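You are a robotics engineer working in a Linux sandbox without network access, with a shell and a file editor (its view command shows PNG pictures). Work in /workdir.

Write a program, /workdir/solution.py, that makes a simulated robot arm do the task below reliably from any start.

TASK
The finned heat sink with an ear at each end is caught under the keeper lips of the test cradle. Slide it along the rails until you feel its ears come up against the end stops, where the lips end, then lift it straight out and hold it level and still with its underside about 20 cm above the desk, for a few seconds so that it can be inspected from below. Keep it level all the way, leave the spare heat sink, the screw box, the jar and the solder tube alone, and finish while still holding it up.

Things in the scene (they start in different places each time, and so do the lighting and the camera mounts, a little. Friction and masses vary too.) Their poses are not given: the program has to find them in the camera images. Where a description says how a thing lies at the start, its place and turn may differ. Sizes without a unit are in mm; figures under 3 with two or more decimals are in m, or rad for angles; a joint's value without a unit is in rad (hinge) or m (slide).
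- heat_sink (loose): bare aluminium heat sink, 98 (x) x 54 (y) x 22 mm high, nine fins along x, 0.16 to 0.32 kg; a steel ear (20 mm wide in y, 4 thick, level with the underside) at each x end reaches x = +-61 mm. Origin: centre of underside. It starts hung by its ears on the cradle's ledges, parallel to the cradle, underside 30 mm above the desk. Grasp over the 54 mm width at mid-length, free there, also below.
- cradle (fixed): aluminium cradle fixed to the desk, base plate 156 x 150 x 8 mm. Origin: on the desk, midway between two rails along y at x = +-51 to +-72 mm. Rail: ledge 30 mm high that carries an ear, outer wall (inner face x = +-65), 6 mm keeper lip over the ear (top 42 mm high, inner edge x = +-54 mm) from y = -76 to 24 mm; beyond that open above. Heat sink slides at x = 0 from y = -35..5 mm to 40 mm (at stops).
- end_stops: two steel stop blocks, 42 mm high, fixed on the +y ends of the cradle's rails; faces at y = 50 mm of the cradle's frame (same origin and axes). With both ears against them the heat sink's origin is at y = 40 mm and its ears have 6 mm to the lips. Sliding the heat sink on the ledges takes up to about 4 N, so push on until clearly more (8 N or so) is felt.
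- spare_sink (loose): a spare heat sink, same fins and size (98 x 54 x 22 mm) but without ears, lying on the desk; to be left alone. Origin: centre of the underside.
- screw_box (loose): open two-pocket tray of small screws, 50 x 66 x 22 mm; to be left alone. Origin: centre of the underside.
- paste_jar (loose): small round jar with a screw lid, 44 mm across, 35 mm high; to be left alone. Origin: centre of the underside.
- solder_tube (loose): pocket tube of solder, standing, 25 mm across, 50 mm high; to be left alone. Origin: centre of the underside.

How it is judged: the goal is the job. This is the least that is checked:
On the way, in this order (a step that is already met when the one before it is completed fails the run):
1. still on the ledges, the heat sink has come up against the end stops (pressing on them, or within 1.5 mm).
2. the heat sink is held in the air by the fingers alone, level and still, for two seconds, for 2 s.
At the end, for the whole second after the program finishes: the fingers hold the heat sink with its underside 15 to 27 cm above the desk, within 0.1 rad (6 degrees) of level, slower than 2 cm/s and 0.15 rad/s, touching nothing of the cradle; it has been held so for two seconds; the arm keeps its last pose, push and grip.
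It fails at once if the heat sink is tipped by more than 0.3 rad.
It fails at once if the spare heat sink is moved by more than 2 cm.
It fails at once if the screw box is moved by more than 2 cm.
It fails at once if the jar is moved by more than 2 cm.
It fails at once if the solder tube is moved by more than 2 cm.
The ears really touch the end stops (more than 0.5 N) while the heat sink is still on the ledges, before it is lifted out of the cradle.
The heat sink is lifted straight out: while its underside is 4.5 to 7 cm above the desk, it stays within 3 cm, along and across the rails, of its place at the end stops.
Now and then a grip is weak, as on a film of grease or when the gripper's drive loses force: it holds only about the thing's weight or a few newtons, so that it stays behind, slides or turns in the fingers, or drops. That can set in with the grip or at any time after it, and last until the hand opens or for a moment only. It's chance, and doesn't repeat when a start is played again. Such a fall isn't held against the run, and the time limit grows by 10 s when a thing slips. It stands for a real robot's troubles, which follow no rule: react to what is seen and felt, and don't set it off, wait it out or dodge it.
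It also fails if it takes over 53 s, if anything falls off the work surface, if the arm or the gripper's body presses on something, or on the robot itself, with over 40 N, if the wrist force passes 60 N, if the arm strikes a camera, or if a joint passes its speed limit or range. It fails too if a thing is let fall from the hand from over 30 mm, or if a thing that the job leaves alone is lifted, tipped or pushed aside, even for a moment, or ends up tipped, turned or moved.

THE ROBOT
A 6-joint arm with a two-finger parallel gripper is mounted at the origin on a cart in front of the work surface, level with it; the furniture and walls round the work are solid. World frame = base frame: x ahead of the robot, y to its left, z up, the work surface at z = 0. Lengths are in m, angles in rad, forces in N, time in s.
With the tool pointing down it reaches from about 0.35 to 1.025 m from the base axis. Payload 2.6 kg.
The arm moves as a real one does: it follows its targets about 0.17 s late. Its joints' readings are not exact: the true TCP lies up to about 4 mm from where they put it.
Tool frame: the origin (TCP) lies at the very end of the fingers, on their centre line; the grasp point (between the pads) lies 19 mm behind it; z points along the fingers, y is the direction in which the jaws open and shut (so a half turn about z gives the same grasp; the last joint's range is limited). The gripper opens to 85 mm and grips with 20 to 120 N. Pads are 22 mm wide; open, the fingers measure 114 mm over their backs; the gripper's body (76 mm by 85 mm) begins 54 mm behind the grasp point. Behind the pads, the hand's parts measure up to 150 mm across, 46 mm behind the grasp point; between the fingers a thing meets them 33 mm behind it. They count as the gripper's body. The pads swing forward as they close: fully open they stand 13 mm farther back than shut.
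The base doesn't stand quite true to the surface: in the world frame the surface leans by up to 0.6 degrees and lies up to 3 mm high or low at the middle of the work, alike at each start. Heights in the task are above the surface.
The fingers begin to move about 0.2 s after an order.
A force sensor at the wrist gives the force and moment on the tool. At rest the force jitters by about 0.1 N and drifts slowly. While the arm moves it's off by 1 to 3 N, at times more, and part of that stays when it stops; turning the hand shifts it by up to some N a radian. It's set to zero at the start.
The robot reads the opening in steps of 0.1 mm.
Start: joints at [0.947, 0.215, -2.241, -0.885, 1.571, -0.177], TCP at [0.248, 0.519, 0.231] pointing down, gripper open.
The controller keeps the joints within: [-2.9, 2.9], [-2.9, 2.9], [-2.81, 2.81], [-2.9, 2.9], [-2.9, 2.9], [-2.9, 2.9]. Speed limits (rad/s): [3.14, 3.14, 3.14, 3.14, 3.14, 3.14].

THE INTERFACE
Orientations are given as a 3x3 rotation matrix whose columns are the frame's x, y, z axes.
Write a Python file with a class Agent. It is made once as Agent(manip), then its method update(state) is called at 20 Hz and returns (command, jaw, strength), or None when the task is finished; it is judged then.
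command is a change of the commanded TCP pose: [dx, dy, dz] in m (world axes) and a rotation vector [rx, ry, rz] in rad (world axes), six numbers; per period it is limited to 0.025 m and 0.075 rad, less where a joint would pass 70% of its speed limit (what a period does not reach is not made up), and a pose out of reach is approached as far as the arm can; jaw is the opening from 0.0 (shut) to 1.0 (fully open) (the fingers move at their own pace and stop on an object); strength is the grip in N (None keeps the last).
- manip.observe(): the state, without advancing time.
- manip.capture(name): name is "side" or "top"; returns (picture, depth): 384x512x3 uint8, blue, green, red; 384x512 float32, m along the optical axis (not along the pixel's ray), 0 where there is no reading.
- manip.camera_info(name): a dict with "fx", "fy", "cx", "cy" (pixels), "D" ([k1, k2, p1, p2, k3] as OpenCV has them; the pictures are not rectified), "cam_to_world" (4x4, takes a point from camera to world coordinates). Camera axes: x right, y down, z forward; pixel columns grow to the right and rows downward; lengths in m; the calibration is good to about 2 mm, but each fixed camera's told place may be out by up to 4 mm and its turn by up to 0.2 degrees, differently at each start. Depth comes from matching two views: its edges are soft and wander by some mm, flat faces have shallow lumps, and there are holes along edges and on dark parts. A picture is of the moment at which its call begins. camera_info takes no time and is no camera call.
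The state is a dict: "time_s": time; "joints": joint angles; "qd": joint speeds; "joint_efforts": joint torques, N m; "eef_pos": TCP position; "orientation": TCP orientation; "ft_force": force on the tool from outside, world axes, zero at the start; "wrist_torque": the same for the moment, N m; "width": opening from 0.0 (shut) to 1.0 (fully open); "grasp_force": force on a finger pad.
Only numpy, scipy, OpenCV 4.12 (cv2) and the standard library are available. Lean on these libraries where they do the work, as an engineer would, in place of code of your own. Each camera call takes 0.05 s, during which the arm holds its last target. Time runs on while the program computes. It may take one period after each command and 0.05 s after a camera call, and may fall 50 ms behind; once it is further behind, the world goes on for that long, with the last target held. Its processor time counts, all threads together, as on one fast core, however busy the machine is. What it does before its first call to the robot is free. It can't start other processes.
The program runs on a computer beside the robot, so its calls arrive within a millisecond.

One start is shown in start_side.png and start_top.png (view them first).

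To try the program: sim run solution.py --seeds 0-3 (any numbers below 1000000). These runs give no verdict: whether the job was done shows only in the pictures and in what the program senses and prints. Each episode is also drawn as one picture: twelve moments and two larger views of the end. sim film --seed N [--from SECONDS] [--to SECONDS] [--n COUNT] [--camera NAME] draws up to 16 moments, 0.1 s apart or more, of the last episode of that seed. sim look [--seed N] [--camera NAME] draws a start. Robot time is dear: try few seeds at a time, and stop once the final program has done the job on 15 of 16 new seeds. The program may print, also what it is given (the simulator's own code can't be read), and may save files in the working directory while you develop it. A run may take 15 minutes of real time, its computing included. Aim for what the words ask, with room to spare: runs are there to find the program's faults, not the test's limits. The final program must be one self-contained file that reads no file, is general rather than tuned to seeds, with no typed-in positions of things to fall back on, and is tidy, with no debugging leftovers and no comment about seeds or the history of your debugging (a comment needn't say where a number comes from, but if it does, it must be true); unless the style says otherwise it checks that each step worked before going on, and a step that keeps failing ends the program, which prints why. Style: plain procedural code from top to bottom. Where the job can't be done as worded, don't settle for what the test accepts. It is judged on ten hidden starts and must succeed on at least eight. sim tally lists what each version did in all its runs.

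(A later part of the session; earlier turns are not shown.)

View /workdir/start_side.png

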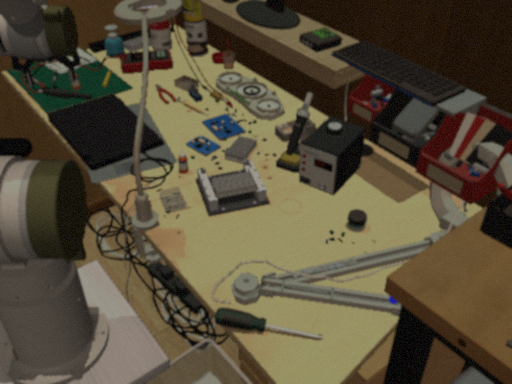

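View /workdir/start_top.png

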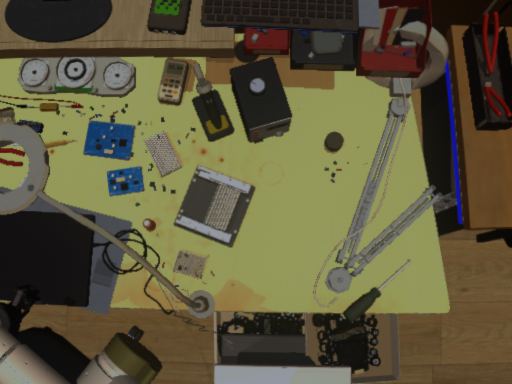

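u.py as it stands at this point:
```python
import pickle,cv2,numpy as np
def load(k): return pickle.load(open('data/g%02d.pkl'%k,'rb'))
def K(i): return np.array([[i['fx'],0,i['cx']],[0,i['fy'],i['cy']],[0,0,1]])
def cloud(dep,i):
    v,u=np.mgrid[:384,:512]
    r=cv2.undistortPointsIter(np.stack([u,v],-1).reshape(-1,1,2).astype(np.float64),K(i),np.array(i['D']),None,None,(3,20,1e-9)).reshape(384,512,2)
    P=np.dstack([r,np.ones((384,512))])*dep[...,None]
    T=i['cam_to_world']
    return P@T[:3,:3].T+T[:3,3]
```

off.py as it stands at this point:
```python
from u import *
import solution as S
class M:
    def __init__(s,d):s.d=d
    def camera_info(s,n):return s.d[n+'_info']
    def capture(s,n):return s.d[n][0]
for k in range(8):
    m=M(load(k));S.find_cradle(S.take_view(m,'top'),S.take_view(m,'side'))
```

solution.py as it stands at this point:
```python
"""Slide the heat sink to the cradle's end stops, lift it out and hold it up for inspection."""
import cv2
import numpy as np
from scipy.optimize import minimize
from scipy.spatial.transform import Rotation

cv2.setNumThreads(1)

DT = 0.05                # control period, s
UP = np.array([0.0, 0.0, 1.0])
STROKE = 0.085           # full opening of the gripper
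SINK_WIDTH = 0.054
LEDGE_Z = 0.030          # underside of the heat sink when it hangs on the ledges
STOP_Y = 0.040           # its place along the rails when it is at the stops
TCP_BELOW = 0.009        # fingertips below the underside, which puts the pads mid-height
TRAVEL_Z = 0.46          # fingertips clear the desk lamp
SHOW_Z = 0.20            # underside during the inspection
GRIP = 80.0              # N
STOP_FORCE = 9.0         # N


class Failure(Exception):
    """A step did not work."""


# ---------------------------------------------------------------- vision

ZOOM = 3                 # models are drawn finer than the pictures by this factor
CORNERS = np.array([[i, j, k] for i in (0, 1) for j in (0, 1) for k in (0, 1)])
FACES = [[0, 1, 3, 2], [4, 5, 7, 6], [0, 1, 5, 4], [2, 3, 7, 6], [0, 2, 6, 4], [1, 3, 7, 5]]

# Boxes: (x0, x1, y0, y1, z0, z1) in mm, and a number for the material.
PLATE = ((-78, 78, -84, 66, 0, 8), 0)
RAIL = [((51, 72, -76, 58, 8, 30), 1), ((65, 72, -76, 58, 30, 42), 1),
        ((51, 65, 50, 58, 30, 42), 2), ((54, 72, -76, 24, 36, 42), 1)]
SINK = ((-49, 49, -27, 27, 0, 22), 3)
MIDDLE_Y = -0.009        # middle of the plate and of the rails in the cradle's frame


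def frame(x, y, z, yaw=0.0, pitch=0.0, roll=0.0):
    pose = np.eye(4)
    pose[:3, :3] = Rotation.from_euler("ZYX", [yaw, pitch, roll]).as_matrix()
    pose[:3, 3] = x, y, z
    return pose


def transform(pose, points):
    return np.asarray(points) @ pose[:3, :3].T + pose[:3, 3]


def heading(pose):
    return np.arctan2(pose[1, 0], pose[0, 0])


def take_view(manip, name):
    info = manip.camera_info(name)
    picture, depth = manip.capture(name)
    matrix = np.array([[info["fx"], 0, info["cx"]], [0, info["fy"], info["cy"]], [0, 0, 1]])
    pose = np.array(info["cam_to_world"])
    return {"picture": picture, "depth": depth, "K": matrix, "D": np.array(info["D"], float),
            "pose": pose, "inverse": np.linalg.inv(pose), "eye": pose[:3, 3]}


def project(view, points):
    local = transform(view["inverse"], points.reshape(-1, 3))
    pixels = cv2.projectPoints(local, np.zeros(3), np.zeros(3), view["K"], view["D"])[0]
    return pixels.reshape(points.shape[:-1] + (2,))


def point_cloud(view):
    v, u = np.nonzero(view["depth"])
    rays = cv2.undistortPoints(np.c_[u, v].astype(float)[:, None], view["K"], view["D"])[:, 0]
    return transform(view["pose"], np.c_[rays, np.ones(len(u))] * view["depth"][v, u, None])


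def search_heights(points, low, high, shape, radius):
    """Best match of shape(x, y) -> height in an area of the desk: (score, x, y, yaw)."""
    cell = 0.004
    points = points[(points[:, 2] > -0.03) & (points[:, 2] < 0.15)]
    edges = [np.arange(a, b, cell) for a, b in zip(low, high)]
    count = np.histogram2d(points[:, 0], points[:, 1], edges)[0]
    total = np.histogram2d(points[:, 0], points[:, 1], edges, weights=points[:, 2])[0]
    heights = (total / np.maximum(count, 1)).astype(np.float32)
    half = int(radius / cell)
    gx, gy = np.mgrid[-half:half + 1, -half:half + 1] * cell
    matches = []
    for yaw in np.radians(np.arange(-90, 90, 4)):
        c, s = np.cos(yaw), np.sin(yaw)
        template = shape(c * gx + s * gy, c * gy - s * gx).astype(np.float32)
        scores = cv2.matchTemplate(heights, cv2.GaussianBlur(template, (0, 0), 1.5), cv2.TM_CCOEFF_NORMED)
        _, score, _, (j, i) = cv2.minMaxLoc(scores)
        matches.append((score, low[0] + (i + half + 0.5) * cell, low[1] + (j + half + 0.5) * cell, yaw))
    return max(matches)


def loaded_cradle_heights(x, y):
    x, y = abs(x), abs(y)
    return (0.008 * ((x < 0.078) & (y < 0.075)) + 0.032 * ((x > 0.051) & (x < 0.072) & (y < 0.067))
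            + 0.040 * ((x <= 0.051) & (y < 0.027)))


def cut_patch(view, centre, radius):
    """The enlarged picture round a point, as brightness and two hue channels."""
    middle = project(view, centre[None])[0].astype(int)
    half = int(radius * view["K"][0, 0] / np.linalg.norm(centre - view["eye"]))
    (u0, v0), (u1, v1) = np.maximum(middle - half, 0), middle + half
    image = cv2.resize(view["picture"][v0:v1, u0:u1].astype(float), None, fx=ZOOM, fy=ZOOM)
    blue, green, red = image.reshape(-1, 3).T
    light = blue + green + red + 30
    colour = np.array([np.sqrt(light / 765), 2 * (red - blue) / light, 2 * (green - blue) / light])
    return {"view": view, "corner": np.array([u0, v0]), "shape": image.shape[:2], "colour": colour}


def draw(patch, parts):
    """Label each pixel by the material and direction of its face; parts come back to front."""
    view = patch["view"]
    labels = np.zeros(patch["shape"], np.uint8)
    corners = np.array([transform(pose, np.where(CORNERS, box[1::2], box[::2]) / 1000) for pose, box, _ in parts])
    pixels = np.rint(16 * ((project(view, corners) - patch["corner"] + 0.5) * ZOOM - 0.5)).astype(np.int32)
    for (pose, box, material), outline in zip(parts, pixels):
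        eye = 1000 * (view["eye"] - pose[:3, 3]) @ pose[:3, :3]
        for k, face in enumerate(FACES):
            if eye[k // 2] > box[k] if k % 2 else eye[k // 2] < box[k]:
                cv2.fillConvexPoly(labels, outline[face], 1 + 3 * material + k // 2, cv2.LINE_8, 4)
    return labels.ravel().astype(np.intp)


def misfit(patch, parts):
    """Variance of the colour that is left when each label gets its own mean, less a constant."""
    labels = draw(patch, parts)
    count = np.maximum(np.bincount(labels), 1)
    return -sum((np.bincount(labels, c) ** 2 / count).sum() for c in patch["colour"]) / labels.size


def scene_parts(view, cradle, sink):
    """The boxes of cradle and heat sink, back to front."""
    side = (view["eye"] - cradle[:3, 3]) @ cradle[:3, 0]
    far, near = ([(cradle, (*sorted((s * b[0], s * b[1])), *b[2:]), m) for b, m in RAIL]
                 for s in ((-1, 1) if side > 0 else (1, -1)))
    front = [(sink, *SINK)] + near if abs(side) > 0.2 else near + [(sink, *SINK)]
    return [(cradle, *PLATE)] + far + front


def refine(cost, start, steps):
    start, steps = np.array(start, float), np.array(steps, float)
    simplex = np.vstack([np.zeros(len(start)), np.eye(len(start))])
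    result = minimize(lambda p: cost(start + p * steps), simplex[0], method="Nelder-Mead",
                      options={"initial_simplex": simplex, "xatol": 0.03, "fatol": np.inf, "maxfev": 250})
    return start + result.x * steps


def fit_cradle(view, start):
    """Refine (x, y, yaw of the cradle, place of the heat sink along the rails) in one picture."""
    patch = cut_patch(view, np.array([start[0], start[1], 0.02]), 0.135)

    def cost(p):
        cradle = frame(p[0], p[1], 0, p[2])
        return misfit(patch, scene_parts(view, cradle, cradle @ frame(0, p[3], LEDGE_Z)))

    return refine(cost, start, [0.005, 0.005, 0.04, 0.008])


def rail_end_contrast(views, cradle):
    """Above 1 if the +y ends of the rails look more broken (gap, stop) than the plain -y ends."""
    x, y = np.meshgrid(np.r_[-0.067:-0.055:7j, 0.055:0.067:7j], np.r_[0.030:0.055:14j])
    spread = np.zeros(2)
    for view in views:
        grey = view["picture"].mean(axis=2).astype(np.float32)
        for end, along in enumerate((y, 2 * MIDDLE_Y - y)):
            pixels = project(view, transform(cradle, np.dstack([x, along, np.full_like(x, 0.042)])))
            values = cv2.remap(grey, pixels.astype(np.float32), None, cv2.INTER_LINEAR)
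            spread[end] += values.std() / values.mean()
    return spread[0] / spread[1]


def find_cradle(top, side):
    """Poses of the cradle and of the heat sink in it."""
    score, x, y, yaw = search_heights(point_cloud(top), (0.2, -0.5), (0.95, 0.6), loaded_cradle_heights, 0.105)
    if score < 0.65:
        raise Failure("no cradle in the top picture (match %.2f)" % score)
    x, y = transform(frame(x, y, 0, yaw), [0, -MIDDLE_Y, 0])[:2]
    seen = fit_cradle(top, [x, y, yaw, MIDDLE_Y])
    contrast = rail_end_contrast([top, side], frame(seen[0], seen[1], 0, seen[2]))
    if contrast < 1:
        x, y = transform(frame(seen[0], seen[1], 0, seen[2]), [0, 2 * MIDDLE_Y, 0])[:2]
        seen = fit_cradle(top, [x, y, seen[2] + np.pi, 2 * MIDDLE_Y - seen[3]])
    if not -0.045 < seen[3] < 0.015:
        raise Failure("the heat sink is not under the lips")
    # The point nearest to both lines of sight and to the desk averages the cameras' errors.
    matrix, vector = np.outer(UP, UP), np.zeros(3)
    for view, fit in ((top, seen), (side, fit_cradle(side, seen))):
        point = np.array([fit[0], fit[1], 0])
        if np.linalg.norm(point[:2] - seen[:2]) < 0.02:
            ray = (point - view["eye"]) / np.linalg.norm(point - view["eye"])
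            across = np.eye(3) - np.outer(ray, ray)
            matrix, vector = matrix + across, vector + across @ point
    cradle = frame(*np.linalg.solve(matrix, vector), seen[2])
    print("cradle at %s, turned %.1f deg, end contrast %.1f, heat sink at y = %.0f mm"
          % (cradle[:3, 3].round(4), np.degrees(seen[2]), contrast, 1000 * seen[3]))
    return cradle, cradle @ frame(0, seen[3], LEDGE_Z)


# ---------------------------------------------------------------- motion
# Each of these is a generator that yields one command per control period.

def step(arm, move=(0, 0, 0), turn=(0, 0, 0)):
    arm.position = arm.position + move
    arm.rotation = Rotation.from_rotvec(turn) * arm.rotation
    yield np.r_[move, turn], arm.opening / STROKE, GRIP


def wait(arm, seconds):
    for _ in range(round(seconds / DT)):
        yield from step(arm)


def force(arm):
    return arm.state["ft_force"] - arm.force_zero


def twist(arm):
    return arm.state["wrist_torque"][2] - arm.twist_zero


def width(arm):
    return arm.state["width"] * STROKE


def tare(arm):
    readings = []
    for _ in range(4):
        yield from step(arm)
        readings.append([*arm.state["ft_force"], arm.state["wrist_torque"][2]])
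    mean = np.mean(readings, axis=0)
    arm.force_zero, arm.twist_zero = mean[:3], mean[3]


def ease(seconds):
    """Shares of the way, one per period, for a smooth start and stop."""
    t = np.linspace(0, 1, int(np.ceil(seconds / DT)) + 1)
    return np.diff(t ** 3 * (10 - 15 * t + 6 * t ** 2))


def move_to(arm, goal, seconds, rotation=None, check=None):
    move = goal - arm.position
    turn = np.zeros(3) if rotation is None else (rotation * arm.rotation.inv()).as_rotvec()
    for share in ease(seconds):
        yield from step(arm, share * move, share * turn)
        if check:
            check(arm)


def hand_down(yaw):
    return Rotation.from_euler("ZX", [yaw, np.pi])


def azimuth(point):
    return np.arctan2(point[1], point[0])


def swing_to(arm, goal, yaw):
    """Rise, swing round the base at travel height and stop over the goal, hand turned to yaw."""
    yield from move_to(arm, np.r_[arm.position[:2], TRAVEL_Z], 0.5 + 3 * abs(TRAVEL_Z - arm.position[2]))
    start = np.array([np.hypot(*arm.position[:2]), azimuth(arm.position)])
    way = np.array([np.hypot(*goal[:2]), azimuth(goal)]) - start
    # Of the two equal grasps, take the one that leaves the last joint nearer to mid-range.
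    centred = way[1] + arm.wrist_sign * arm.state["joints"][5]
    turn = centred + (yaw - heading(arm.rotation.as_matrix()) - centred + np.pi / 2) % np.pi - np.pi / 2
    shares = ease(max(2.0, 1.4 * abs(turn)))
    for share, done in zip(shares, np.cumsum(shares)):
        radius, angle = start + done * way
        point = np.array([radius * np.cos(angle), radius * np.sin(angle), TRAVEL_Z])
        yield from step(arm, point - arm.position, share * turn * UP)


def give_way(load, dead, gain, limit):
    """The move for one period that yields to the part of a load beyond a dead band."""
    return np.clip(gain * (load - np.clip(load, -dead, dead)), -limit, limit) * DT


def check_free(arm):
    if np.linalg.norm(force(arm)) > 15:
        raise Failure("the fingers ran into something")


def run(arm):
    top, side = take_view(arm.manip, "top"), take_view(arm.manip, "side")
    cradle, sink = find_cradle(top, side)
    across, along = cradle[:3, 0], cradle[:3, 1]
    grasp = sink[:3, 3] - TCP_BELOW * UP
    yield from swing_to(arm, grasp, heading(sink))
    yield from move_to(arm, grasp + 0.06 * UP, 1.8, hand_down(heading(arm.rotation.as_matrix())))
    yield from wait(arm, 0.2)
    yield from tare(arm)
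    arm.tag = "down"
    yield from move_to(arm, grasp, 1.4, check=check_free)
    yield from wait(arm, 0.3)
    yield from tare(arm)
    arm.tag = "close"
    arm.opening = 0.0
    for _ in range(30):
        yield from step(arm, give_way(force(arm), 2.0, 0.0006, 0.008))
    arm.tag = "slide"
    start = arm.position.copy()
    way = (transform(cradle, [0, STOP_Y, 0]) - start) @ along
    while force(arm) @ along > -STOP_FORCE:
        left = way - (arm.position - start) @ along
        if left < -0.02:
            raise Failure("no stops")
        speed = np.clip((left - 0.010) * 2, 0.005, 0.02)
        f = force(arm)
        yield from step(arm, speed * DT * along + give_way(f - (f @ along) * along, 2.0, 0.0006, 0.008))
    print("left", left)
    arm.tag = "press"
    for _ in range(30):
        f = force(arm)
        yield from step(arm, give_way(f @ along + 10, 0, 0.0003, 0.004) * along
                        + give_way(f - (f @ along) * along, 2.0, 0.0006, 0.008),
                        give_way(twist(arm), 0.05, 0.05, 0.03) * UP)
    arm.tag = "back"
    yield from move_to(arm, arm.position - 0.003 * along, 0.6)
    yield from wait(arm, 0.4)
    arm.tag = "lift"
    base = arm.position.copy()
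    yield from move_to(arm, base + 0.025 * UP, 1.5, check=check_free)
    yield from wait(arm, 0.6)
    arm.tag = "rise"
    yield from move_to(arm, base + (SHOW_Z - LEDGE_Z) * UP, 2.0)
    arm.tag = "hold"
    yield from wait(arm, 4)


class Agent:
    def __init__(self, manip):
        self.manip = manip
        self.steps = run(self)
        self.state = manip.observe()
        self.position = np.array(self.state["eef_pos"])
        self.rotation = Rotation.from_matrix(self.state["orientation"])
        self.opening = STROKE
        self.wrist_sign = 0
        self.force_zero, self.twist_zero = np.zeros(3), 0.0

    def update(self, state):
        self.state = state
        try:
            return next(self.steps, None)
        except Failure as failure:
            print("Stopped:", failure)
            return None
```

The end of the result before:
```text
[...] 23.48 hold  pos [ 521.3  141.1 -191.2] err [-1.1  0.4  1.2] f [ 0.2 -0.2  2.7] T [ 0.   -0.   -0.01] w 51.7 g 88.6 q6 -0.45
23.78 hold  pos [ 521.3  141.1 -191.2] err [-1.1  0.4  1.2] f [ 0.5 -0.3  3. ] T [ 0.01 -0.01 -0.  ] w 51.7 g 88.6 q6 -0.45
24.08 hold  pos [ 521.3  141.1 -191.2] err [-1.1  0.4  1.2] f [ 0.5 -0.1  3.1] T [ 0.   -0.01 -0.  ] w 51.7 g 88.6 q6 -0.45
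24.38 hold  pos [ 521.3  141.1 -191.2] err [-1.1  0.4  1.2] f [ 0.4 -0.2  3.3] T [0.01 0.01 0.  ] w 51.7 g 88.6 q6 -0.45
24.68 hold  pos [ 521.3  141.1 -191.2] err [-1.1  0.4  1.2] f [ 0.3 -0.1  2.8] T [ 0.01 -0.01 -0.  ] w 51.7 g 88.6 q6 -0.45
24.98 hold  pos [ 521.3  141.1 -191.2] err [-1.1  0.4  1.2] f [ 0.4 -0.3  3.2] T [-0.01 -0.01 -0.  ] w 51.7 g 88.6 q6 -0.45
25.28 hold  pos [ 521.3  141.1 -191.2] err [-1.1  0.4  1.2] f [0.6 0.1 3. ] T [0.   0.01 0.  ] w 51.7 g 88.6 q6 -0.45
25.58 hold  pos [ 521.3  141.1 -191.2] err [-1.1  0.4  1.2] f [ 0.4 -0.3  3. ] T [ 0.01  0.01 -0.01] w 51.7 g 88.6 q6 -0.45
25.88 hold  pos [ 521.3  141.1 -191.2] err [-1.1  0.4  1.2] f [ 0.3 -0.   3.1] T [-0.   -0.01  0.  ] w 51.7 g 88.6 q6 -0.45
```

```bash
cd /workdir; cat > crops.py <<'E'
import pickle,sys,numpy as np,cv2,solution as S
R=[]
for fn in sys.argv[1:]:
    L,V=pickle.load(open(fn,'rb'));row=[]
    sv=[(st,v) for n,st,v in V if n=='side']
    for st,v in [sv[1],sv[2],(sv[-1][0],sv[0][1]),sv[-1]]:
        u,w=S.project(v,st['eef_pos'][None]+[0,0,.02])[0].astype(int)
        cr=lambda im:cv2.resize(im[w-40:w+40,u-40:u+40],None,fx=4,fy=4,interpolation=cv2.INTER_NEAREST)
        row.append(cv2.convertScaleAbs(cr(v['picture']),alpha=1.5))
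    d0=(v['inverse']@np.r_[st['eef_pos'],1])[2]
    row.append(cr(cv2.applyColorMap(np.clip((v['depth']-d0+.1)/.4*255,0,255).astype(np.uint8),cv2.COLORMAP_TURBO)))
    R.append(np.hstack(row))
cv2.imwrite('t.png',np.vstack(R))
E
python3 crops.py data/r_*.pkl
```

View /workdir/t.png

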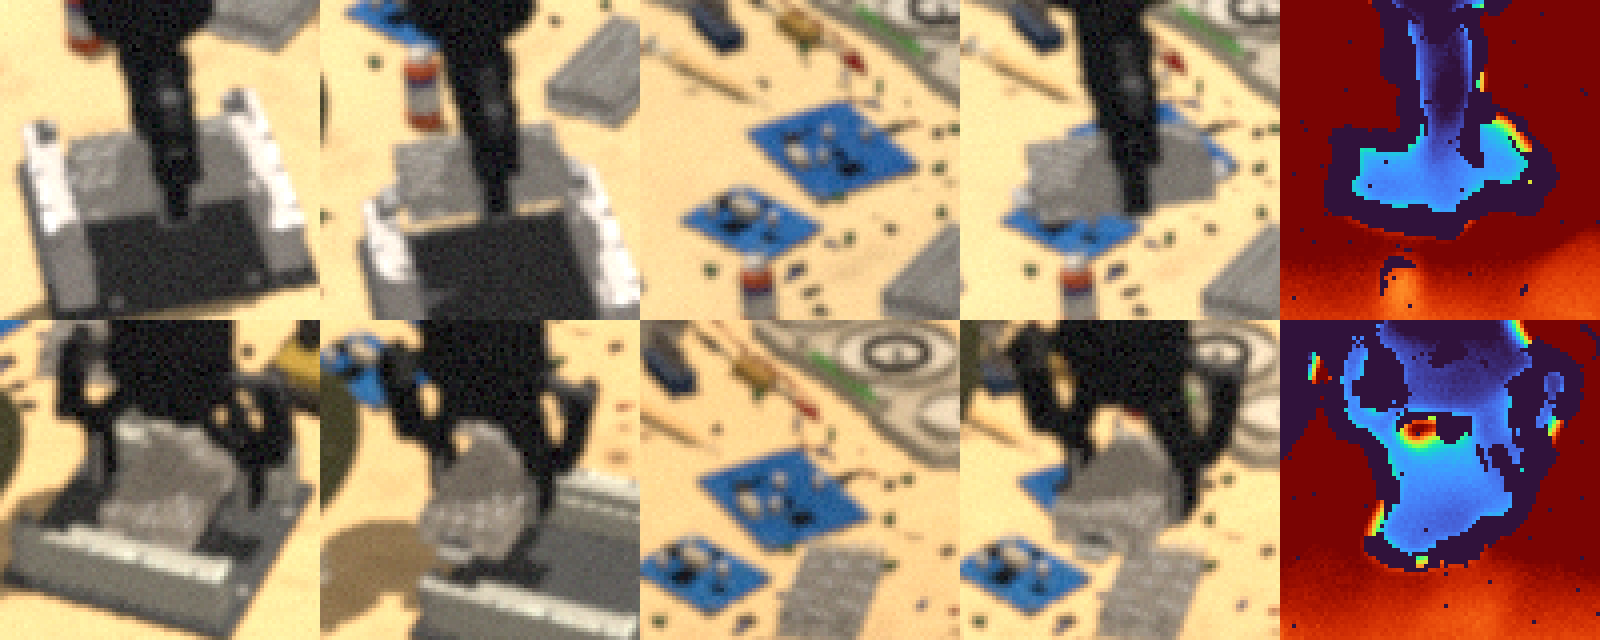

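```bash
cd /workdir; python3 - <<'E'
s=open('solution.py').read()
head=s[:s.index('def find_cradle')]
head=head.replace('''def search_heights(points, low, high, shape, radius):
    """Best match of shape(x, y) -> height in an area of the desk: (score, x, y, yaw)."""
    cell = 0.004
    points = points[(points[:, 2] > -0.03) & (points[:, 2] < 0.15)]
    edges = [np.arange(a, b, cell) for a, b in zip(low, high)]
    count = np.histogram2d(points[:, 0], points[:, 1], edges)[0]
    total = np.histogram2d(points[:, 0], points[:, 1], edges, weights=points[:, 2])[0]
    heights = (total / np.maximum(count, 1)).astype(np.float32)
    half = int(radius / cell)
    gx, gy = np.mgrid[-half:half + 1, -half:half + 1] * cell
''','''def height_map(points, low, high):
    """Mean height of the points near the desk in each cell between two corners."""
    points = points[(points[:, 2] > -0.03) & (points[:, 2] < 0.15)]
    edges = [np.arange(a, b + CELL / 2, CELL) for a, b in zip(low, high)]
    count = np.histogram2d(points[:, 0], points[:, 1], edges)[0]
    total = np.histogram2d(points[:, 0], points[:, 1], edges, weights=points[:, 2])[0]
    filled = distance_transform_edt(count == 0, return_distances=False, return_indices=True)
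    return (total / np.maximum(count, 1))[tuple(filled)].astype(np.float32)


def search_heights(heights, low, shape, radius):
    """Best match of shape(x, y) -> height in a height map: (score, x, y, yaw)."""
    half = int(radius / CELL)
    gx, gy = np.mgrid[-half:half + 1, -half:half + 1] * CELL
''').replace('* cell','* CELL').replace("from scipy.optimize","from scipy.ndimage import distance_transform_edt\nfrom scipy.optimize")
head=head.replace("ZOOM = 3 ","CELL = 0.004             # of the height maps\nZOOM = 3 ")
head=head.replace("import cv2\n","from types import SimpleNamespace\n\nimport cv2\n",1)
head=head.replace('''STOP_FORCE = 9.0         # N
''','''STOP_FORCE = 9.0         # N
BACK_OFF = 0.003         # from the stops: centres the ears between stops and lips
LEVEL = 0.05             # more tilt than this is corrected, rad
ATTEMPTS = 5
''').replace("SINK_WIDTH = 0.054\n","SINK_WIDTH = 0.054\nSINK_HEIGHT = 0.022\n")
head=head.replace("MIDDLE_Y = ","EARS = ((-61, 61, -10, 10, 0, 4), 3)\nMIDDLE_Y = ",1)
head=head.replace('''def cut_patch(view, centre, radius):
    """The enlarged picture round a point, as brightness and two hue channels."""''','''def sink_heights(x, y):
    return SINK_HEIGHT * ((abs(x) < 0.049) & (abs(y) < 0.027))


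def cut_patch(view, centre, radius):
    """The enlarged picture round a point, also as brightness and two hue channels."""''')
head=head.replace('''    return {"view": view, "corner": np.array([u0, v0]), "shape": image.shape[:2], "colour": colour}''','''    return {"view": view, "corner": np.array([u0, v0]), "shape": image.shape[:2],
            "pixels": image.reshape(-1, 3), "colour": colour}''')
tail='''def survey(manip):
    """Find the cradle and the heat sink in it, and keep what later looks are compared with."""
    top, side = take_view(manip, "top"), take_view(manip, "side")
    low, high = (0.2, -0.5), (0.95, 0.6)
    heights = height_map(point_cloud(top), low, high)
    score, x, y, yaw = search_heights(heights, low, loaded_cradle_heights, 0.105)
    if score < 0.65:
        raise Failure("no cradle in the top picture (match %.2f)" % score)
    x, y = transform(frame(x, y, 0, yaw), [0, -MIDDLE_Y, 0])[:2]
    x, y, yaw, place = fit_cradle(top, [x, y, yaw, MIDDLE_Y])
    if rail_end_contrast([top, side], frame(x, y, 0, yaw)) < 1:
        x, y = transform(frame(x, y, 0, yaw), [0, 2 * MIDDLE_Y, 0])[:2]
        x, y, yaw, place = fit_cradle(top, [x, y, yaw + np.pi, 2 * MIDDLE_Y - place])
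    if not -0.045 < place < 0.015:
        raise Failure("the heat sink is not under the lips")
    in_top = np.array([x, y, 0])
    in_side = np.r_[fit_cradle(side, [x, y, yaw, place])[:2], 0]
    if np.linalg.norm(in_side - in_top) > 0.025:
        raise Failure("the cameras disagree on the place of the cradle")

    # The point nearest to both lines of sight and to the desk averages the cameras' errors.
    matrix, vector = np.outer(UP, UP), np.zeros(3)
    for view, point in ((top, in_top), (side, in_side)):
        ray = (point - view["eye"]) / np.linalg.norm(point - view["eye"])
        across = np.eye(3) - np.outer(ray, ray)
        matrix, vector = matrix + across, vector + across @ point
    origin = np.linalg.solve(matrix, vector)
    cradle = frame(*origin, yaw)
    sink = cradle @ frame(0, place, LEDGE_Z)

    patch = cut_patch(side, sink[:3, 3], 0.07)
    covered = draw(patch, [(frame(*(in_side - origin)) @ sink, *SINK)]) == 3 * SINK[1] + 3
    return SimpleNamespace(cradle=cradle, sink=sink, top=top, side=side,
                           top_shift=in_top - origin, side_shift=in_side - origin,
                           sink_colour=np.median(patch["pixels"][covered], axis=0))


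def find_sink_again(manip, scene):
    """Pose of the heat sink in or near the cradle, with the arm out of the top camera's way."""
    top = take_view(manip, "top")
    cradle = frame(*scene.top_shift) @ scene.cradle
    low = transform(cradle, [0, STOP_Y, 0])[:2] - 0.22
    heights, before = (height_map(point_cloud(view), low, low + 0.44) for view in (top, scene.top))
    cells = np.dstack([*(np.indices(heights.shape) + 0.5) * CELL + low[:, None, None], np.zeros(heights.shape)])

    def within(pose, half_x, half_y):
        local = abs(transform(np.linalg.inv(pose), cells))
        return (local[..., 0] < half_x) & (local[..., 1] < half_y)

    # What stands higher than the empty cradle and the untouched things round it is the heat sink.
    first = frame(*scene.top_shift) @ scene.sink
    first_top = np.median(before[within(first, 0.04, 0.018)])
    desk = first_top - LEDGE_Z - SINK_HEIGHT
    before[within(first, 0.051, 0.038)] = desk + 0.008
    risen = np.maximum(heights - before, 0) + np.float32(0.01) * np.indices(heights.shape).sum(axis=0).astype(np.float32) % np.float32(0.02) * np.float32(0.3)
    score, x, y, yaw = search_heights(risen, low, sink_heights, 0.065)
    face = within(frame(x, y, 0, yaw), 0.04, 0.018)
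    if score < 0.5 or np.median(risen[face]) < 0.01:
        raise Failure("the heat sink is nowhere near the cradle")
    z = max(np.median(heights[face]) - desk - SINK_HEIGHT, 0)
    patch = cut_patch(top, np.array([x, y, z]), 0.09)
    x, y, yaw = refine(lambda p: misfit(patch, scene_parts(top, cradle, frame(p[0], p[1], z, p[2]))),
                       [x, y, yaw], [0.004, 0.004, 0.05])
    return frame(*(np.array([x, y, z]) - scene.top_shift), yaw)


def shade_distance(pixels, colour, darkest, brightest):
    """How far the pixels are from a colour that may be shaded or lit within limits."""
    gain = (pixels * colour).sum(axis=-1) / ((colour * colour).sum(axis=-1) + 1)
    return np.linalg.norm(pixels - np.clip(gain, darkest, brightest)[:, None] * colour, axis=1)


def measure_in_hand(view, scene, expected):
    """Shift along its length, shift upward and tilt of the held heat sink, from the side."""
    expected = frame(*scene.side_shift) @ expected
    patch, behind = (cut_patch(v, expected[:3, 3], 0.10) for v in (view, scene.side))
    # Positive where a pixel looks like the heat sink, negative where like the background,
    # and near zero where like both or, as on the black hand, like neither.
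    evidence = (np.minimum(shade_distance(patch["pixels"], behind["pixels"], 0.5, 1.15), 20)
                - np.minimum(shade_distance(patch["pixels"], scene.sink_colour, 0.65, 1.5), 20))

    def cost(p):
        pose = expected @ frame(p[0], 0, p[1] + SINK_HEIGHT / 2, 0, p[2]) @ frame(0, 0, -SINK_HEIGHT / 2)
        inside = draw(patch, [(pose, *EARS), (pose, *SINK)]) > 0
        return -evidence[inside].sum() / ZOOM ** 2 + 30 * np.sum((p / [0.003, 0.005, 0.1]) ** 2)

    return refine(cost, [0, 0, 0], [0.003, -0.004, 0.08])


# ---------------------------------------------------------------- motion
# The generators below yield one command per control period.

def step(arm, move=(0, 0, 0), turn=(0, 0, 0)):
    arm.position = arm.position + move
    arm.rotation = Rotation.from_rotvec(turn) * arm.rotation
    yield np.r_[move, turn], arm.opening / STROKE, GRIP


def wait(arm, seconds, checks=()):
    for _ in range(round(seconds / DT)):
        yield from step(arm)
        for check in checks:
            check(arm)


def tcp(arm):
    return np.array(arm.state["eef_pos"])


def force(arm):
    return arm.state["ft_force"] - arm.force_zero


def twist(arm):
    return arm.state["wrist_torque"][2] - arm.twist_zero


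def width(arm):
    return arm.state["width"] * STROKE


def tare(arm):
    readings = []
    for _ in range(4):
        yield from step(arm)
        readings.append([*arm.state["ft_force"], arm.state["wrist_torque"][2]])
    mean = np.mean(readings, axis=0)
    arm.force_zero, arm.twist_zero = mean[:3], mean[3]


def check_free(arm):
    if np.linalg.norm(force(arm)) > 14:
        raise Failure("unexpected contact")


def check_grip(arm):
    if abs(width(arm) - SINK_WIDTH) > 0.006:
        raise Failure("the heat sink is not between the pads")
    if arm.state["grasp_force"] < GRIP / 2:
        raise Failure("the grip is weak")


def ease(seconds):
    """Shares of the way, one per period, for a smooth start and stop."""
    t = np.linspace(0, 1, int(np.ceil(seconds / DT)) + 1)
    return np.diff(t ** 3 * (10 - 15 * t + 6 * t ** 2))


def move_to(arm, goal, seconds, rotation=None, checks=()):
    move = goal - arm.position
    turn = np.zeros(3) if rotation is None else (rotation * arm.rotation.inv()).as_rotvec()
    for share in ease(seconds):
        yield from step(arm, share * move, share * turn)
        for check in checks:
            check(arm)


def halt(arm):
    """Bring the target back to where the arm is."""
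    yield from step(arm, np.clip(tcp(arm) - arm.position, -0.014, 0.014))


def hand_heading(arm):
    return heading(arm.rotation.as_matrix())


def hand_down(yaw):
    return Rotation.from_euler("ZX", [yaw, np.pi])


def polar(point):
    return np.array([np.hypot(point[0], point[1]), np.arctan2(point[1], point[0])])


def swing_to(arm, goal, yaw):
    """Rise, swing round the base at travel height and stop over the goal, hand turned to yaw."""
    rise = abs(TRAVEL_Z - arm.position[2])
    if rise > 0.005:
        yield from move_to(arm, np.r_[arm.position[:2], TRAVEL_Z], 0.6 + 3 * rise, hand_down(hand_heading(arm)))
    arm.opening = STROKE
    start, end = polar(arm.position), polar(goal)
    # Of the two equal grasps, take the one that keeps the last joint near mid-range.
    turn = end[1] + (yaw - end[1] + np.pi / 2) % np.pi - np.pi / 2 - hand_heading(arm)
    shares = ease(max(1.8, 1.4 * abs(turn)))
    for share, done in zip(shares, np.cumsum(shares)):
        radius, angle = start + done * (end - start)
        point = np.array([radius * np.cos(angle), radius * np.sin(angle), TRAVEL_Z])
        yield from step(arm, point - arm.position, share * turn * UP)


def give_way(load, dead, gain, limit):
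    """The move for one period that yields to the part of a load beyond a dead band."""
    return np.clip(gain * (load - np.clip(load, -dead, dead)), -limit, limit) * DT


# ---------------------------------------------------------------- the steps of the job

def reach_for(arm, sink):
    """Put the open fingers round the heat sink."""
    grasp = sink[:3, 3] - TCP_BELOW * UP
    grasp[2] = max(grasp[2], 0.004)
    yield from swing_to(arm, grasp, heading(sink))
    yield from move_to(arm, grasp + 0.06 * UP, 1.8)
    yield from wait(arm, 0.2)
    yield from tare(arm)
    yield from move_to(arm, grasp, 1.5, checks=[check_free])
    yield from wait(arm, 0.3, [check_free])


def grip(arm):
    yield from tare(arm)
    arm.position = tcp(arm)
    arm.opening = 0.0
    for _ in range(18):
        yield from step(arm, give_way(force(arm) * [1, 1, 0], 3.0, 0.0006, 0.008))
    check_grip(arm)


def on_ledges(cradle, sink):
    local = np.linalg.inv(cradle) @ sink
    return (abs(local[0, 3]) < 0.008 and -0.06 < local[1, 3] < STOP_Y + 0.006
            and abs(local[2, 3] - LEDGE_Z) < 0.006 and abs(local[1, 0]) < 0.1)


def follow_rails(arm, cradle, height):
    """The move that avoids the walls and keeps the ears lightly on the ledges."""
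    sideways = give_way(force(arm) @ cradle[:3, 0], 2.0, 0.0006, 0.008)
    upward = give_way(force(arm)[2] - 2.0, 1.5, 0.0006, 0.006)
    upward = np.clip(arm.position[2] + upward, height - 0.003, height + 0.0015) - arm.position[2]
    return sideways * cradle[:3, 0] + upward * UP


def slide_to_stops(arm, cradle):
    """Slide until the stops are felt, then turn the hand until both ears bear on them."""
    along, height = cradle[:3, 1], arm.position[2]
    stops = transform(cradle, [0, STOP_Y, 0])
    while True:
        left = (stops - arm.position) @ along
        # Pressing on the ledges adds friction, which must not be taken for the stops.
        if -force(arm) @ along > min(STOP_FORCE + max(force(arm)[2], 0), 20):
            break
        if left < -0.025:
            raise Failure("the end stops were not felt")
        speed = np.clip(2 * (left - 0.006), 0.006, 0.02)
        yield from step(arm, speed * DT * along + follow_rails(arm, cradle, height))
        check_grip(arm)
    if (stops - tcp(arm)) @ along > 0.015:
        raise Failure("the heat sink jammed short of the end stops")

    seated = 0
    for _ in range(50):
        push = -force(arm) @ along
        yield from step(arm, give_way(STOP_FORCE + 2 - push, 1.0, 0.0006, 0.004) * along
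                        + follow_rails(arm, cradle, height), give_way(twist(arm), 0.1, 0.04, 0.02) * UP)
        check_grip(arm)
        # One ear alone would have a lever of 55 mm.
        seated = seated + 1 if push > STOP_FORCE - 1 and abs(twist(arm)) < 0.035 * push else 0
        if seated >= 5:
            return
    raise Failure("the ears did not both come up against the stops")


def back_off(arm, cradle):
    """Unload the stops. The joints stick, so the target leads by part of the remaining error."""
    along = cradle[:3, 1]
    goal = tcp(arm) - BACK_OFF * along
    for _ in range(50):
        error = (goal - tcp(arm)) @ along
        if error > -BACK_OFF / 2:
            yield from move_to(arm, goal, 0.1)
            return
        yield from step(arm, np.clip((goal - arm.position) @ along + 0.7 * error, -0.002, 0.002) * along)
        check_grip(arm)
    raise Failure("the arm did not come away from the stops")


def look_in_hand(arm, scene, offset):
    expected = frame(*(tcp(arm) + offset), hand_heading(arm))
    return measure_in_hand(take_view(arm.manip, "side"), scene, expected)


def lift_out(arm, scene, offset):
    """Lift straight up, slowly while the ears pass the lips, and see that the heat sink follows."""
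    base, checks = arm.position.copy(), [check_grip, check_free]
    for _ in range(16):
        yield from step(arm, 0.012 * DT * UP)
        for check in checks:
            check(arm)
    yield from move_to(arm, base + 0.04 * UP, 1.0, checks=checks)
    yield from wait(arm, 0.2, checks)
    if look_in_hand(arm, scene, offset)[1] < -0.010:
        raise Failure("the heat sink stayed behind in the fingers")
    show = np.r_[base[:2], scene.cradle[2, 3] + SHOW_Z - offset[2]]
    yield from move_to(arm, show, 2.0, checks=[check_grip])
    yield from wait(arm, 0.4, [check_grip])


def hold_for_inspection(arm, scene, offset):
    """Level the heat sink if need be, then watch that it stays as it is."""
    first = look_in_hand(arm, scene, offset)
    if abs(first[2]) > LEVEL:
        jaw_axis = frame(0, 0, 0, hand_heading(arm))[:3, 1]
        level = Rotation.from_rotvec(-first[2] * jaw_axis) * arm.rotation
        yield from move_to(arm, arm.position, 0.8, level, [check_grip])
        yield from wait(arm, 0.4, [check_grip])
        first = look_in_hand(arm, scene, offset)
    for _ in range(6):
        yield from wait(arm, 0.5, [check_grip])
        now = look_in_hand(arm, scene, offset)
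        if abs(now[1] - first[1]) > 0.004 or abs(now[2]) > 1.5 * LEVEL:
            raise Failure("the heat sink slides or turns in the fingers")


def put_back(arm, base):
    """Lower what is still in the fingers to where it was lifted from. True if it got there."""
    yield from halt(arm)
    above = np.r_[base[:2], min(arm.position[2], base[2] + 0.035)]
    way = above - arm.position
    turn = (hand_down(hand_heading(arm)) * arm.rotation.inv()).as_rotvec()
    for share in ease(0.3 + 8 * abs(way[2])):
        if width(arm) < 0.01:
            return False
        yield from step(arm, share * way, share * turn)
    while width(arm) > 0.01 and force(arm)[2] < 4 and arm.position[2] > base[2] - 0.003:
        yield from step(arm, -0.018 * DT * UP)
    yield from halt(arm)
    return abs(width(arm) - SINK_WIDTH) < 0.006 and abs(tcp(arm)[2] - base[2]) < 0.004


def release(arm):
    arm.opening = SINK_WIDTH + 0.022
    yield from wait(arm, 0.7)
    if width(arm) < SINK_WIDTH + 0.005:
        yield from wait(arm, 0.6)


def run(arm):
    home, home_yaw = arm.position.copy(), hand_heading(arm)
    scene = survey(arm.manip)
    cradle, sink = scene.cradle, scene.sink
    fingers_round_it = False
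    for attempt in range(1, ATTEMPTS + 1):
        base = None
        try:
            if not fingers_round_it:
                yield from reach_for(arm, sink)
            yield from grip(arm)
            if on_ledges(cradle, sink):
                yield from slide_to_stops(arm, cradle)
                yield from back_off(arm, cradle)
                sink = cradle @ frame(0, STOP_Y - BACK_OFF, LEDGE_Z)
            base = arm.position.copy()
            yield from lift_out(arm, scene, sink[:3, 3] - base)
            yield from hold_for_inspection(arm, scene, sink[:3, 3] - base)
            print("Done: the heat sink is held up, level and still.")
            return
        except Failure as failure:
            print("Attempt %d, at %.1f s: %s" % (attempt, arm.state["time_s"], failure))

        if base is None:
            yield from halt(arm)
            fingers_round_it = abs(width(arm) - SINK_WIDTH) < 0.006
        else:
            fingers_round_it = yield from put_back(arm, base)
        yield from release(arm)
        if not fingers_round_it and attempt < ATTEMPTS:
            yield from swing_to(arm, home, home_yaw)
            sink = find_sink_again(arm.manip, scene)
    raise Failure("no attempt worked")


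class Agent:
    def __init__(self, manip):
        self.manip = manip
        self.state = manip.observe()
        self.position = tcp(self)
        self.rotation = Rotation.from_matrix(self.state["orientation"])
        self.opening = STROKE
        self.force_zero, self.twist_zero = np.zeros(3), 0.0
        self.steps = run(self)

    def update(self, state):
        self.state = state
        try:
            return next(self.steps, None)
        except Failure as failure:
            print("Stopped:", failure)
            return None
'''
tail=tail.replace(''' + np.float32(0.01) * np.indices(heights.shape).sum(axis=0).astype(np.float32) % np.float32(0.02) * np.float32(0.3)''','')
# plain correlation: normalised scores would favour faint noise in the empty parts of a difference map
head=head.replace('''def search_heights(heights, low, shape, radius):''','''def search_heights(heights, low, shape, radius, method):''').replace("cv2.GaussianBlur(template, (0, 0), 1.5), cv2.TM_CCOEFF_NORMED)","cv2.GaussianBlur(template, (0, 0), 1.5), method)")
tail=tail.replace("loaded_cradle_heights, 0.105)","loaded_cradle_heights, 0.105, cv2.TM_CCOEFF_NORMED)").replace("score, x, y, yaw = search_heights(risen, low, sink_heights, 0.065)","_, x, y, yaw = search_heights(risen, low, sink_heights, 0.065, cv2.TM_CCOEFF)").replace("score < 0.5 or ","")
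open('solution.py','w').write(head+tail)
E
cat > logger.txt <<'E'

import pickle
_Base=Agent
_tv=take_view
_views=[];_meas=[];_sc=[]
def take_view(m,n):
    v=_tv(m,n); _views.append((n,m.observe(),v)); return v
_mi=measure_in_hand
def measure_in_hand(view,scene,expected):
    r=_mi(view,scene,expected);_meas.append((view,expected,r));print('  hand',np.round(r*[1e3,1e3,1],2));return r
_sv=survey
def survey(m):
    s=_sv(m);_sc.append(s);print('cradle',s.cradle[:3,3].round(4),round(np.degrees(heading(s.cradle)),1));return s
_fs=find_sink_again
def find_sink_again(m,s):
    r=_fs(m,s);l=np.linalg.inv(s.cradle)@r;print('refound',l[:3,3].round(4),round(np.degrees(heading(l)),1),on_ledges(s.cradle,r));return r
class Agent(_Base):
    log=[]
    def update(s,st):
        r=_Base.update(s,st)
        g=s.steps.gi_yieldfrom
        s.log.append((g.__name__[:8] if g else '',st,s.position.copy(),s.rotation.as_matrix(),force(s),twist(s)))
        if r is None:
            name='data/s_%d.pkl'%(abs(_views[0][2]['eye'][0])*1e5)
            pickle.dump((s.log,_views,_meas,_sc),open('/workdir/'+name,'wb'));print(name)
        return r
E
cat > off.py <<'E'
from u import *
import solution as S,glob
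class M:
    def __init__(s,d):s.d=d
    def camera_info(s,n):return s.d[n+'_info']
    def capture(s,n):return s.d[n][0]
for k in range(8):
    m=M(load(k));s=S.survey(m);r=S.find_sink_again(m,s);print(s.cradle[:3,3].round(4),s.sink_colour,(np.linalg.inv(s.sink)@r)[:3,3].round(4),S.heading(np.linalg.inv(s.sink)@r))
for fn in glob.glob('data/r_*'):
    L,V=pickle.load(open(fn,'rb'))
    class M2:
        def camera_info(s,n):
            v=[x[2] for x in V if x[0]==n][0];return dict(fx=v['K'][0,0],fy=v['K'][1,1],cx=v['K'][0,2],cy=v['K'][1,2],D=v['D'],cam_to_world=v['pose'])
        def capture(s,n):
            v=[x[2] for x in V if x[0]==n][0];return v['picture'],v['depth']
    s=S.survey(M2());base=[l for l in L if l[0]=='back'][0][1]['eef_pos'];off=S.transform(s.cradle,[0,.04,.03])-base
    for n,st,v in V[4:]:
        if n=='side':print(S.measure_in_hand(v,s,S.frame(*(st['eef_pos']+off),S.heading(st['orientation'])))*[1e3,1e3,1])
E
python3 off.py
```

```text
[ 0.5388  0.0036 -0.0008] [82.         87.         91.44444444] [-0.0026  0.0005 -0.0002] 0.003196617149969428
[ 0.5392  0.1151 -0.0023] [ 83.  93. 101.] [ 0.0007 -0.0008  0.    ] 0.0028850920140105134
[4.363e-01 1.389e-01 4.000e-04] [ 99.11111111 105.33333333 109.44444444] [-0.0031 -0.0011  0.0002] 0.0039005686539476145
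[ 0.4514  0.1037 -0.0014] [88.         94.33333333 98.88888889] [-0.0031  0.     -0.    ] -0.0018496632834844775
[ 0.5345  0.003  -0.0014] [83.33333333 91.11111111 94.        ] [-0.0013  0.0003  0.0001] 0.004921791114247357
[ 4.764e-01  2.215e-01 -1.000e-04] [81.11111111 87.33333333 92.        ] [-0.0021 -0.0003  0.0001] 0.004637680358405071
[0.5214 0.07   0.0009] [87.33333333 88.33333333 91.33333333] [-0.0017  0.0001  0.    ] 0.0021034071982028286
[ 0.5456  0.1173 -0.0007] [ 92.          97.33333333 100.        ] [-0.0018 -0.0008  0.0001] -0.004587774380073822
[-0.11451859  4.10248907  0.04217422]
[1.06250013 4.03085615 0.06029068]
[-0.63009384 -2.74599034  0.02424146]
[-0.5973713  -0.95187293 -0.01098896]
```

```bash
cd /workdir; cat solution.py logger.txt > dev.py; sim run dev.py --seeds 2-5
cat > ev.py <<'E'
import pickle,sys,numpy as np,cv2,solution as S
R=[]
for fn in sys.argv[1:]:
    L,V,Ms,Sc=pickle.load(open(fn,'rb'));scene=Sc[0];row=[]
    if not Ms: continue
    for view,ex,r in (Ms[0],Ms[-1]):
        p=S.measure_in_hand(view,scene,ex);print(fn,np.round(p*[1e3,1e3,1],2))
        ex=S.frame(*scene.side_shift)@ex
        patch,behind=(S.cut_patch(v,ex[:3,3],.1) for v in (view,scene.side))
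        e=(np.minimum(S.shade_distance(patch["pixels"], behind["pixels"], 0.5, 1.15), 20)- np.minimum(S.shade_distance(patch["pixels"], scene.sink_colour, 0.65, 1.5), 20)).reshape(patch['shape'])
        pose=ex@S.frame(p[0],0,p[1]+.011,0,p[2])@S.frame(0,0,-.011)
        l=(S.draw(patch,[(pose,*S.EARS),(pose,*S.SINK)])>0).reshape(patch['shape'])
        for im in (cv2.convertScaleAbs(patch['pixels'].reshape(*patch['shape'],3),alpha=1.5),cv2.cvtColor((e*6+128).astype(np.uint8),8)):
            im[(l!=np.roll(l,1,0))|(l!=np.roll(l,1,1))]=(0,0,255);row.append(cv2.resize(im,(380,380)))
    R.append(np.hstack(row))
cv2.imwrite('t.png',np.vstack(R))
E
python3 ev.py data/s_*
```

View /workdir/t.png

```text
seed 2: ran (23.62 s, 0.42 s of it while the program computed)
  peaks (forces smoothed over 0.04 s; joint_speed as a share of its limit): {'wrist_N': 35.76, 'joint_speed': 0.56}
  printed:
    cradle [4.363e-01 1.389e-01 4.000e-04] -28.1
      hand [1.07 5.36 0.01]
      hand [2.5  3.54 0.01]
      hand [2.34 3.2  0.  ]
      hand [2.3  3.17 0.01]
      hand [2.43 3.1  0.  ]
      hand [2.12 3.22 0.01]
      hand [2.51 3.22 0.  ]
      hand [2.34 3.23 0.01]
    Done: the heat sink is held up, level and still.
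    data/s_33893.pkl
seed 3: stopped at 37.66 s: the force at the wrist passed 60 N (37.66 s, 0.75 s of it while the program computed)
  peaks (forces smoothed over 0.04 s; joint_speed as a share of its limit): {'wrist_N': 60.21, 'joint_speed': 0.57}
  printed:
    cradle [ 0.5388  0.0036 -0.0008] 5.8
    Attempt 1, at 7.0 s: unexpected contact
    refound [-0.0053 -0.0121  0.0281] -2.3 True
    Attempt 2, at 16.7 s: unexpected contact
    refound [-0.0051 -0.0112  0.0281] -2.1 True
    Attempt 3, at 26.6 s: unexpected contact
    refound [-0.0034 -0.0134  0.0278] -1.3 True
seed 4: ran (29.53 s, 0.43 s of it while the program computed)
  peaks (forces smoothed over 0.04 s; joint_speed as a share of its limit): {'wrist_N': 36.21, 'joint_speed': 0.46}
  printed:
    cradle [ 0.5344  0.003  -0.0014] -29.0
    Attempt 1, at 16.2 s: unexpected contact
      hand [1.83 1.75 0.03]
      hand [2.54 2.07 0.02]
      hand [2.65 1.97 0.02]
      hand [2.64 1.62 0.03]
      hand [2.6  1.96 0.02]
      hand [2.67 1.68 0.02]
      hand [2.3  2.02 0.02]
      hand [2.66 1.9  0.02]
    Done: the heat sink is held up, level and still.
    data/s_35611.pkl
seed 5: stopped at 13.08 s: the arm or the gripper's body pressed on something with over 40 N (arm wrist1 on magnifier_lamp_c7) (13.08 s, 0.38 s of it while the program computed)
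  peaks (forces smoothed over 0.04 s; joint_speed as a share of its limit): {'wrist_N': 6.02, 'joint_speed': 0.49}
  printed:
    cradle [0.4765 0.2215 0.    ] -33.2
seed 2 drawn, picture: /workdir/pics/film_14_2.png
seed 3 drawn, picture: /workdir/pics/film_14_3.png
seed 4 drawn, picture: /workdir/pics/film_14_4.png
seed 5 drawn, picture: /workdir/pics/film_14_5.png
4 run
data/s_33893.pkl [1.07 5.36 0.01]
data/s_33893.pkl [2.34 3.23 0.01]
data/s_35611.pkl [1.83 1.75 0.03]
data/s_35611.pkl [2.66 1.9  0.02]
```

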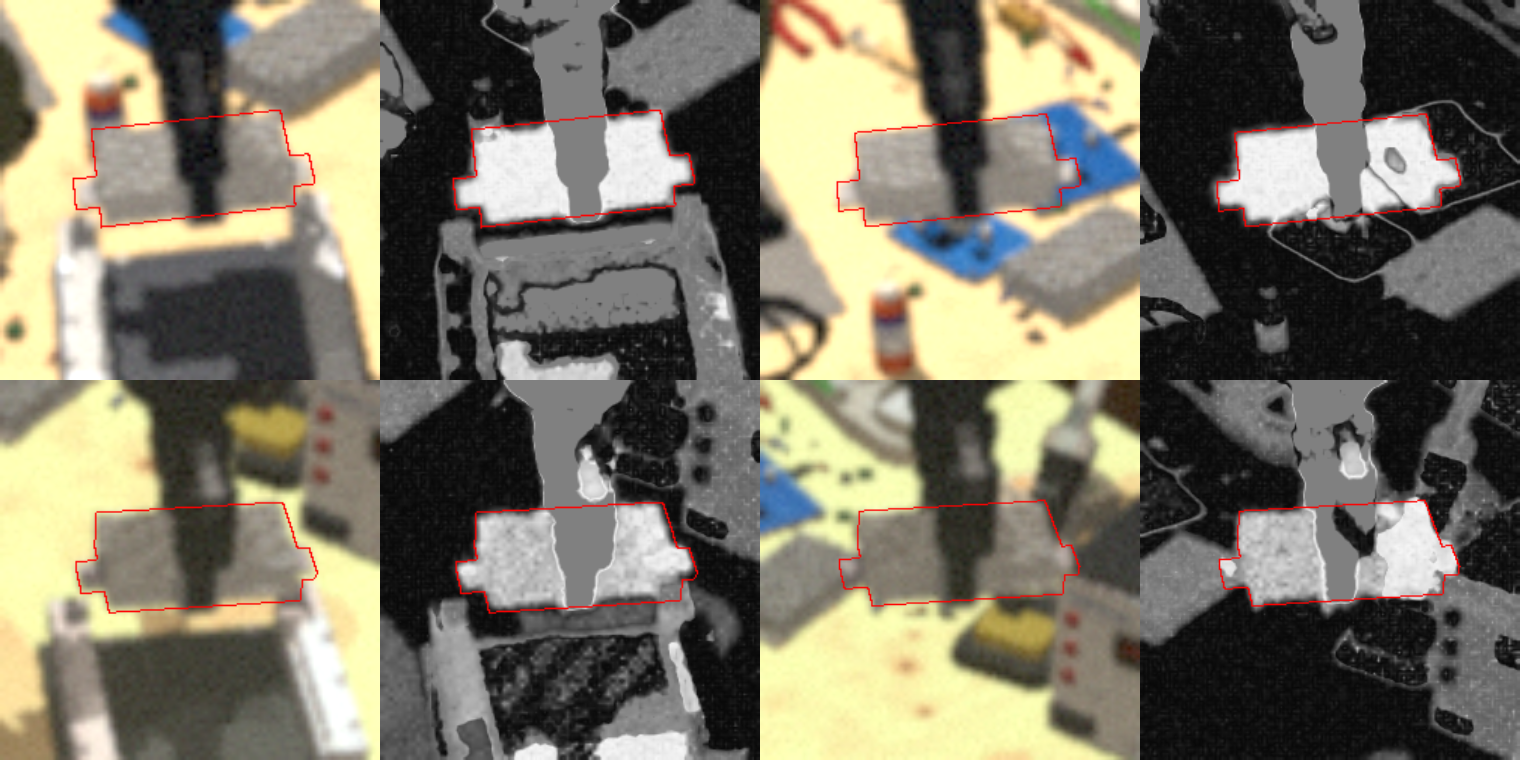

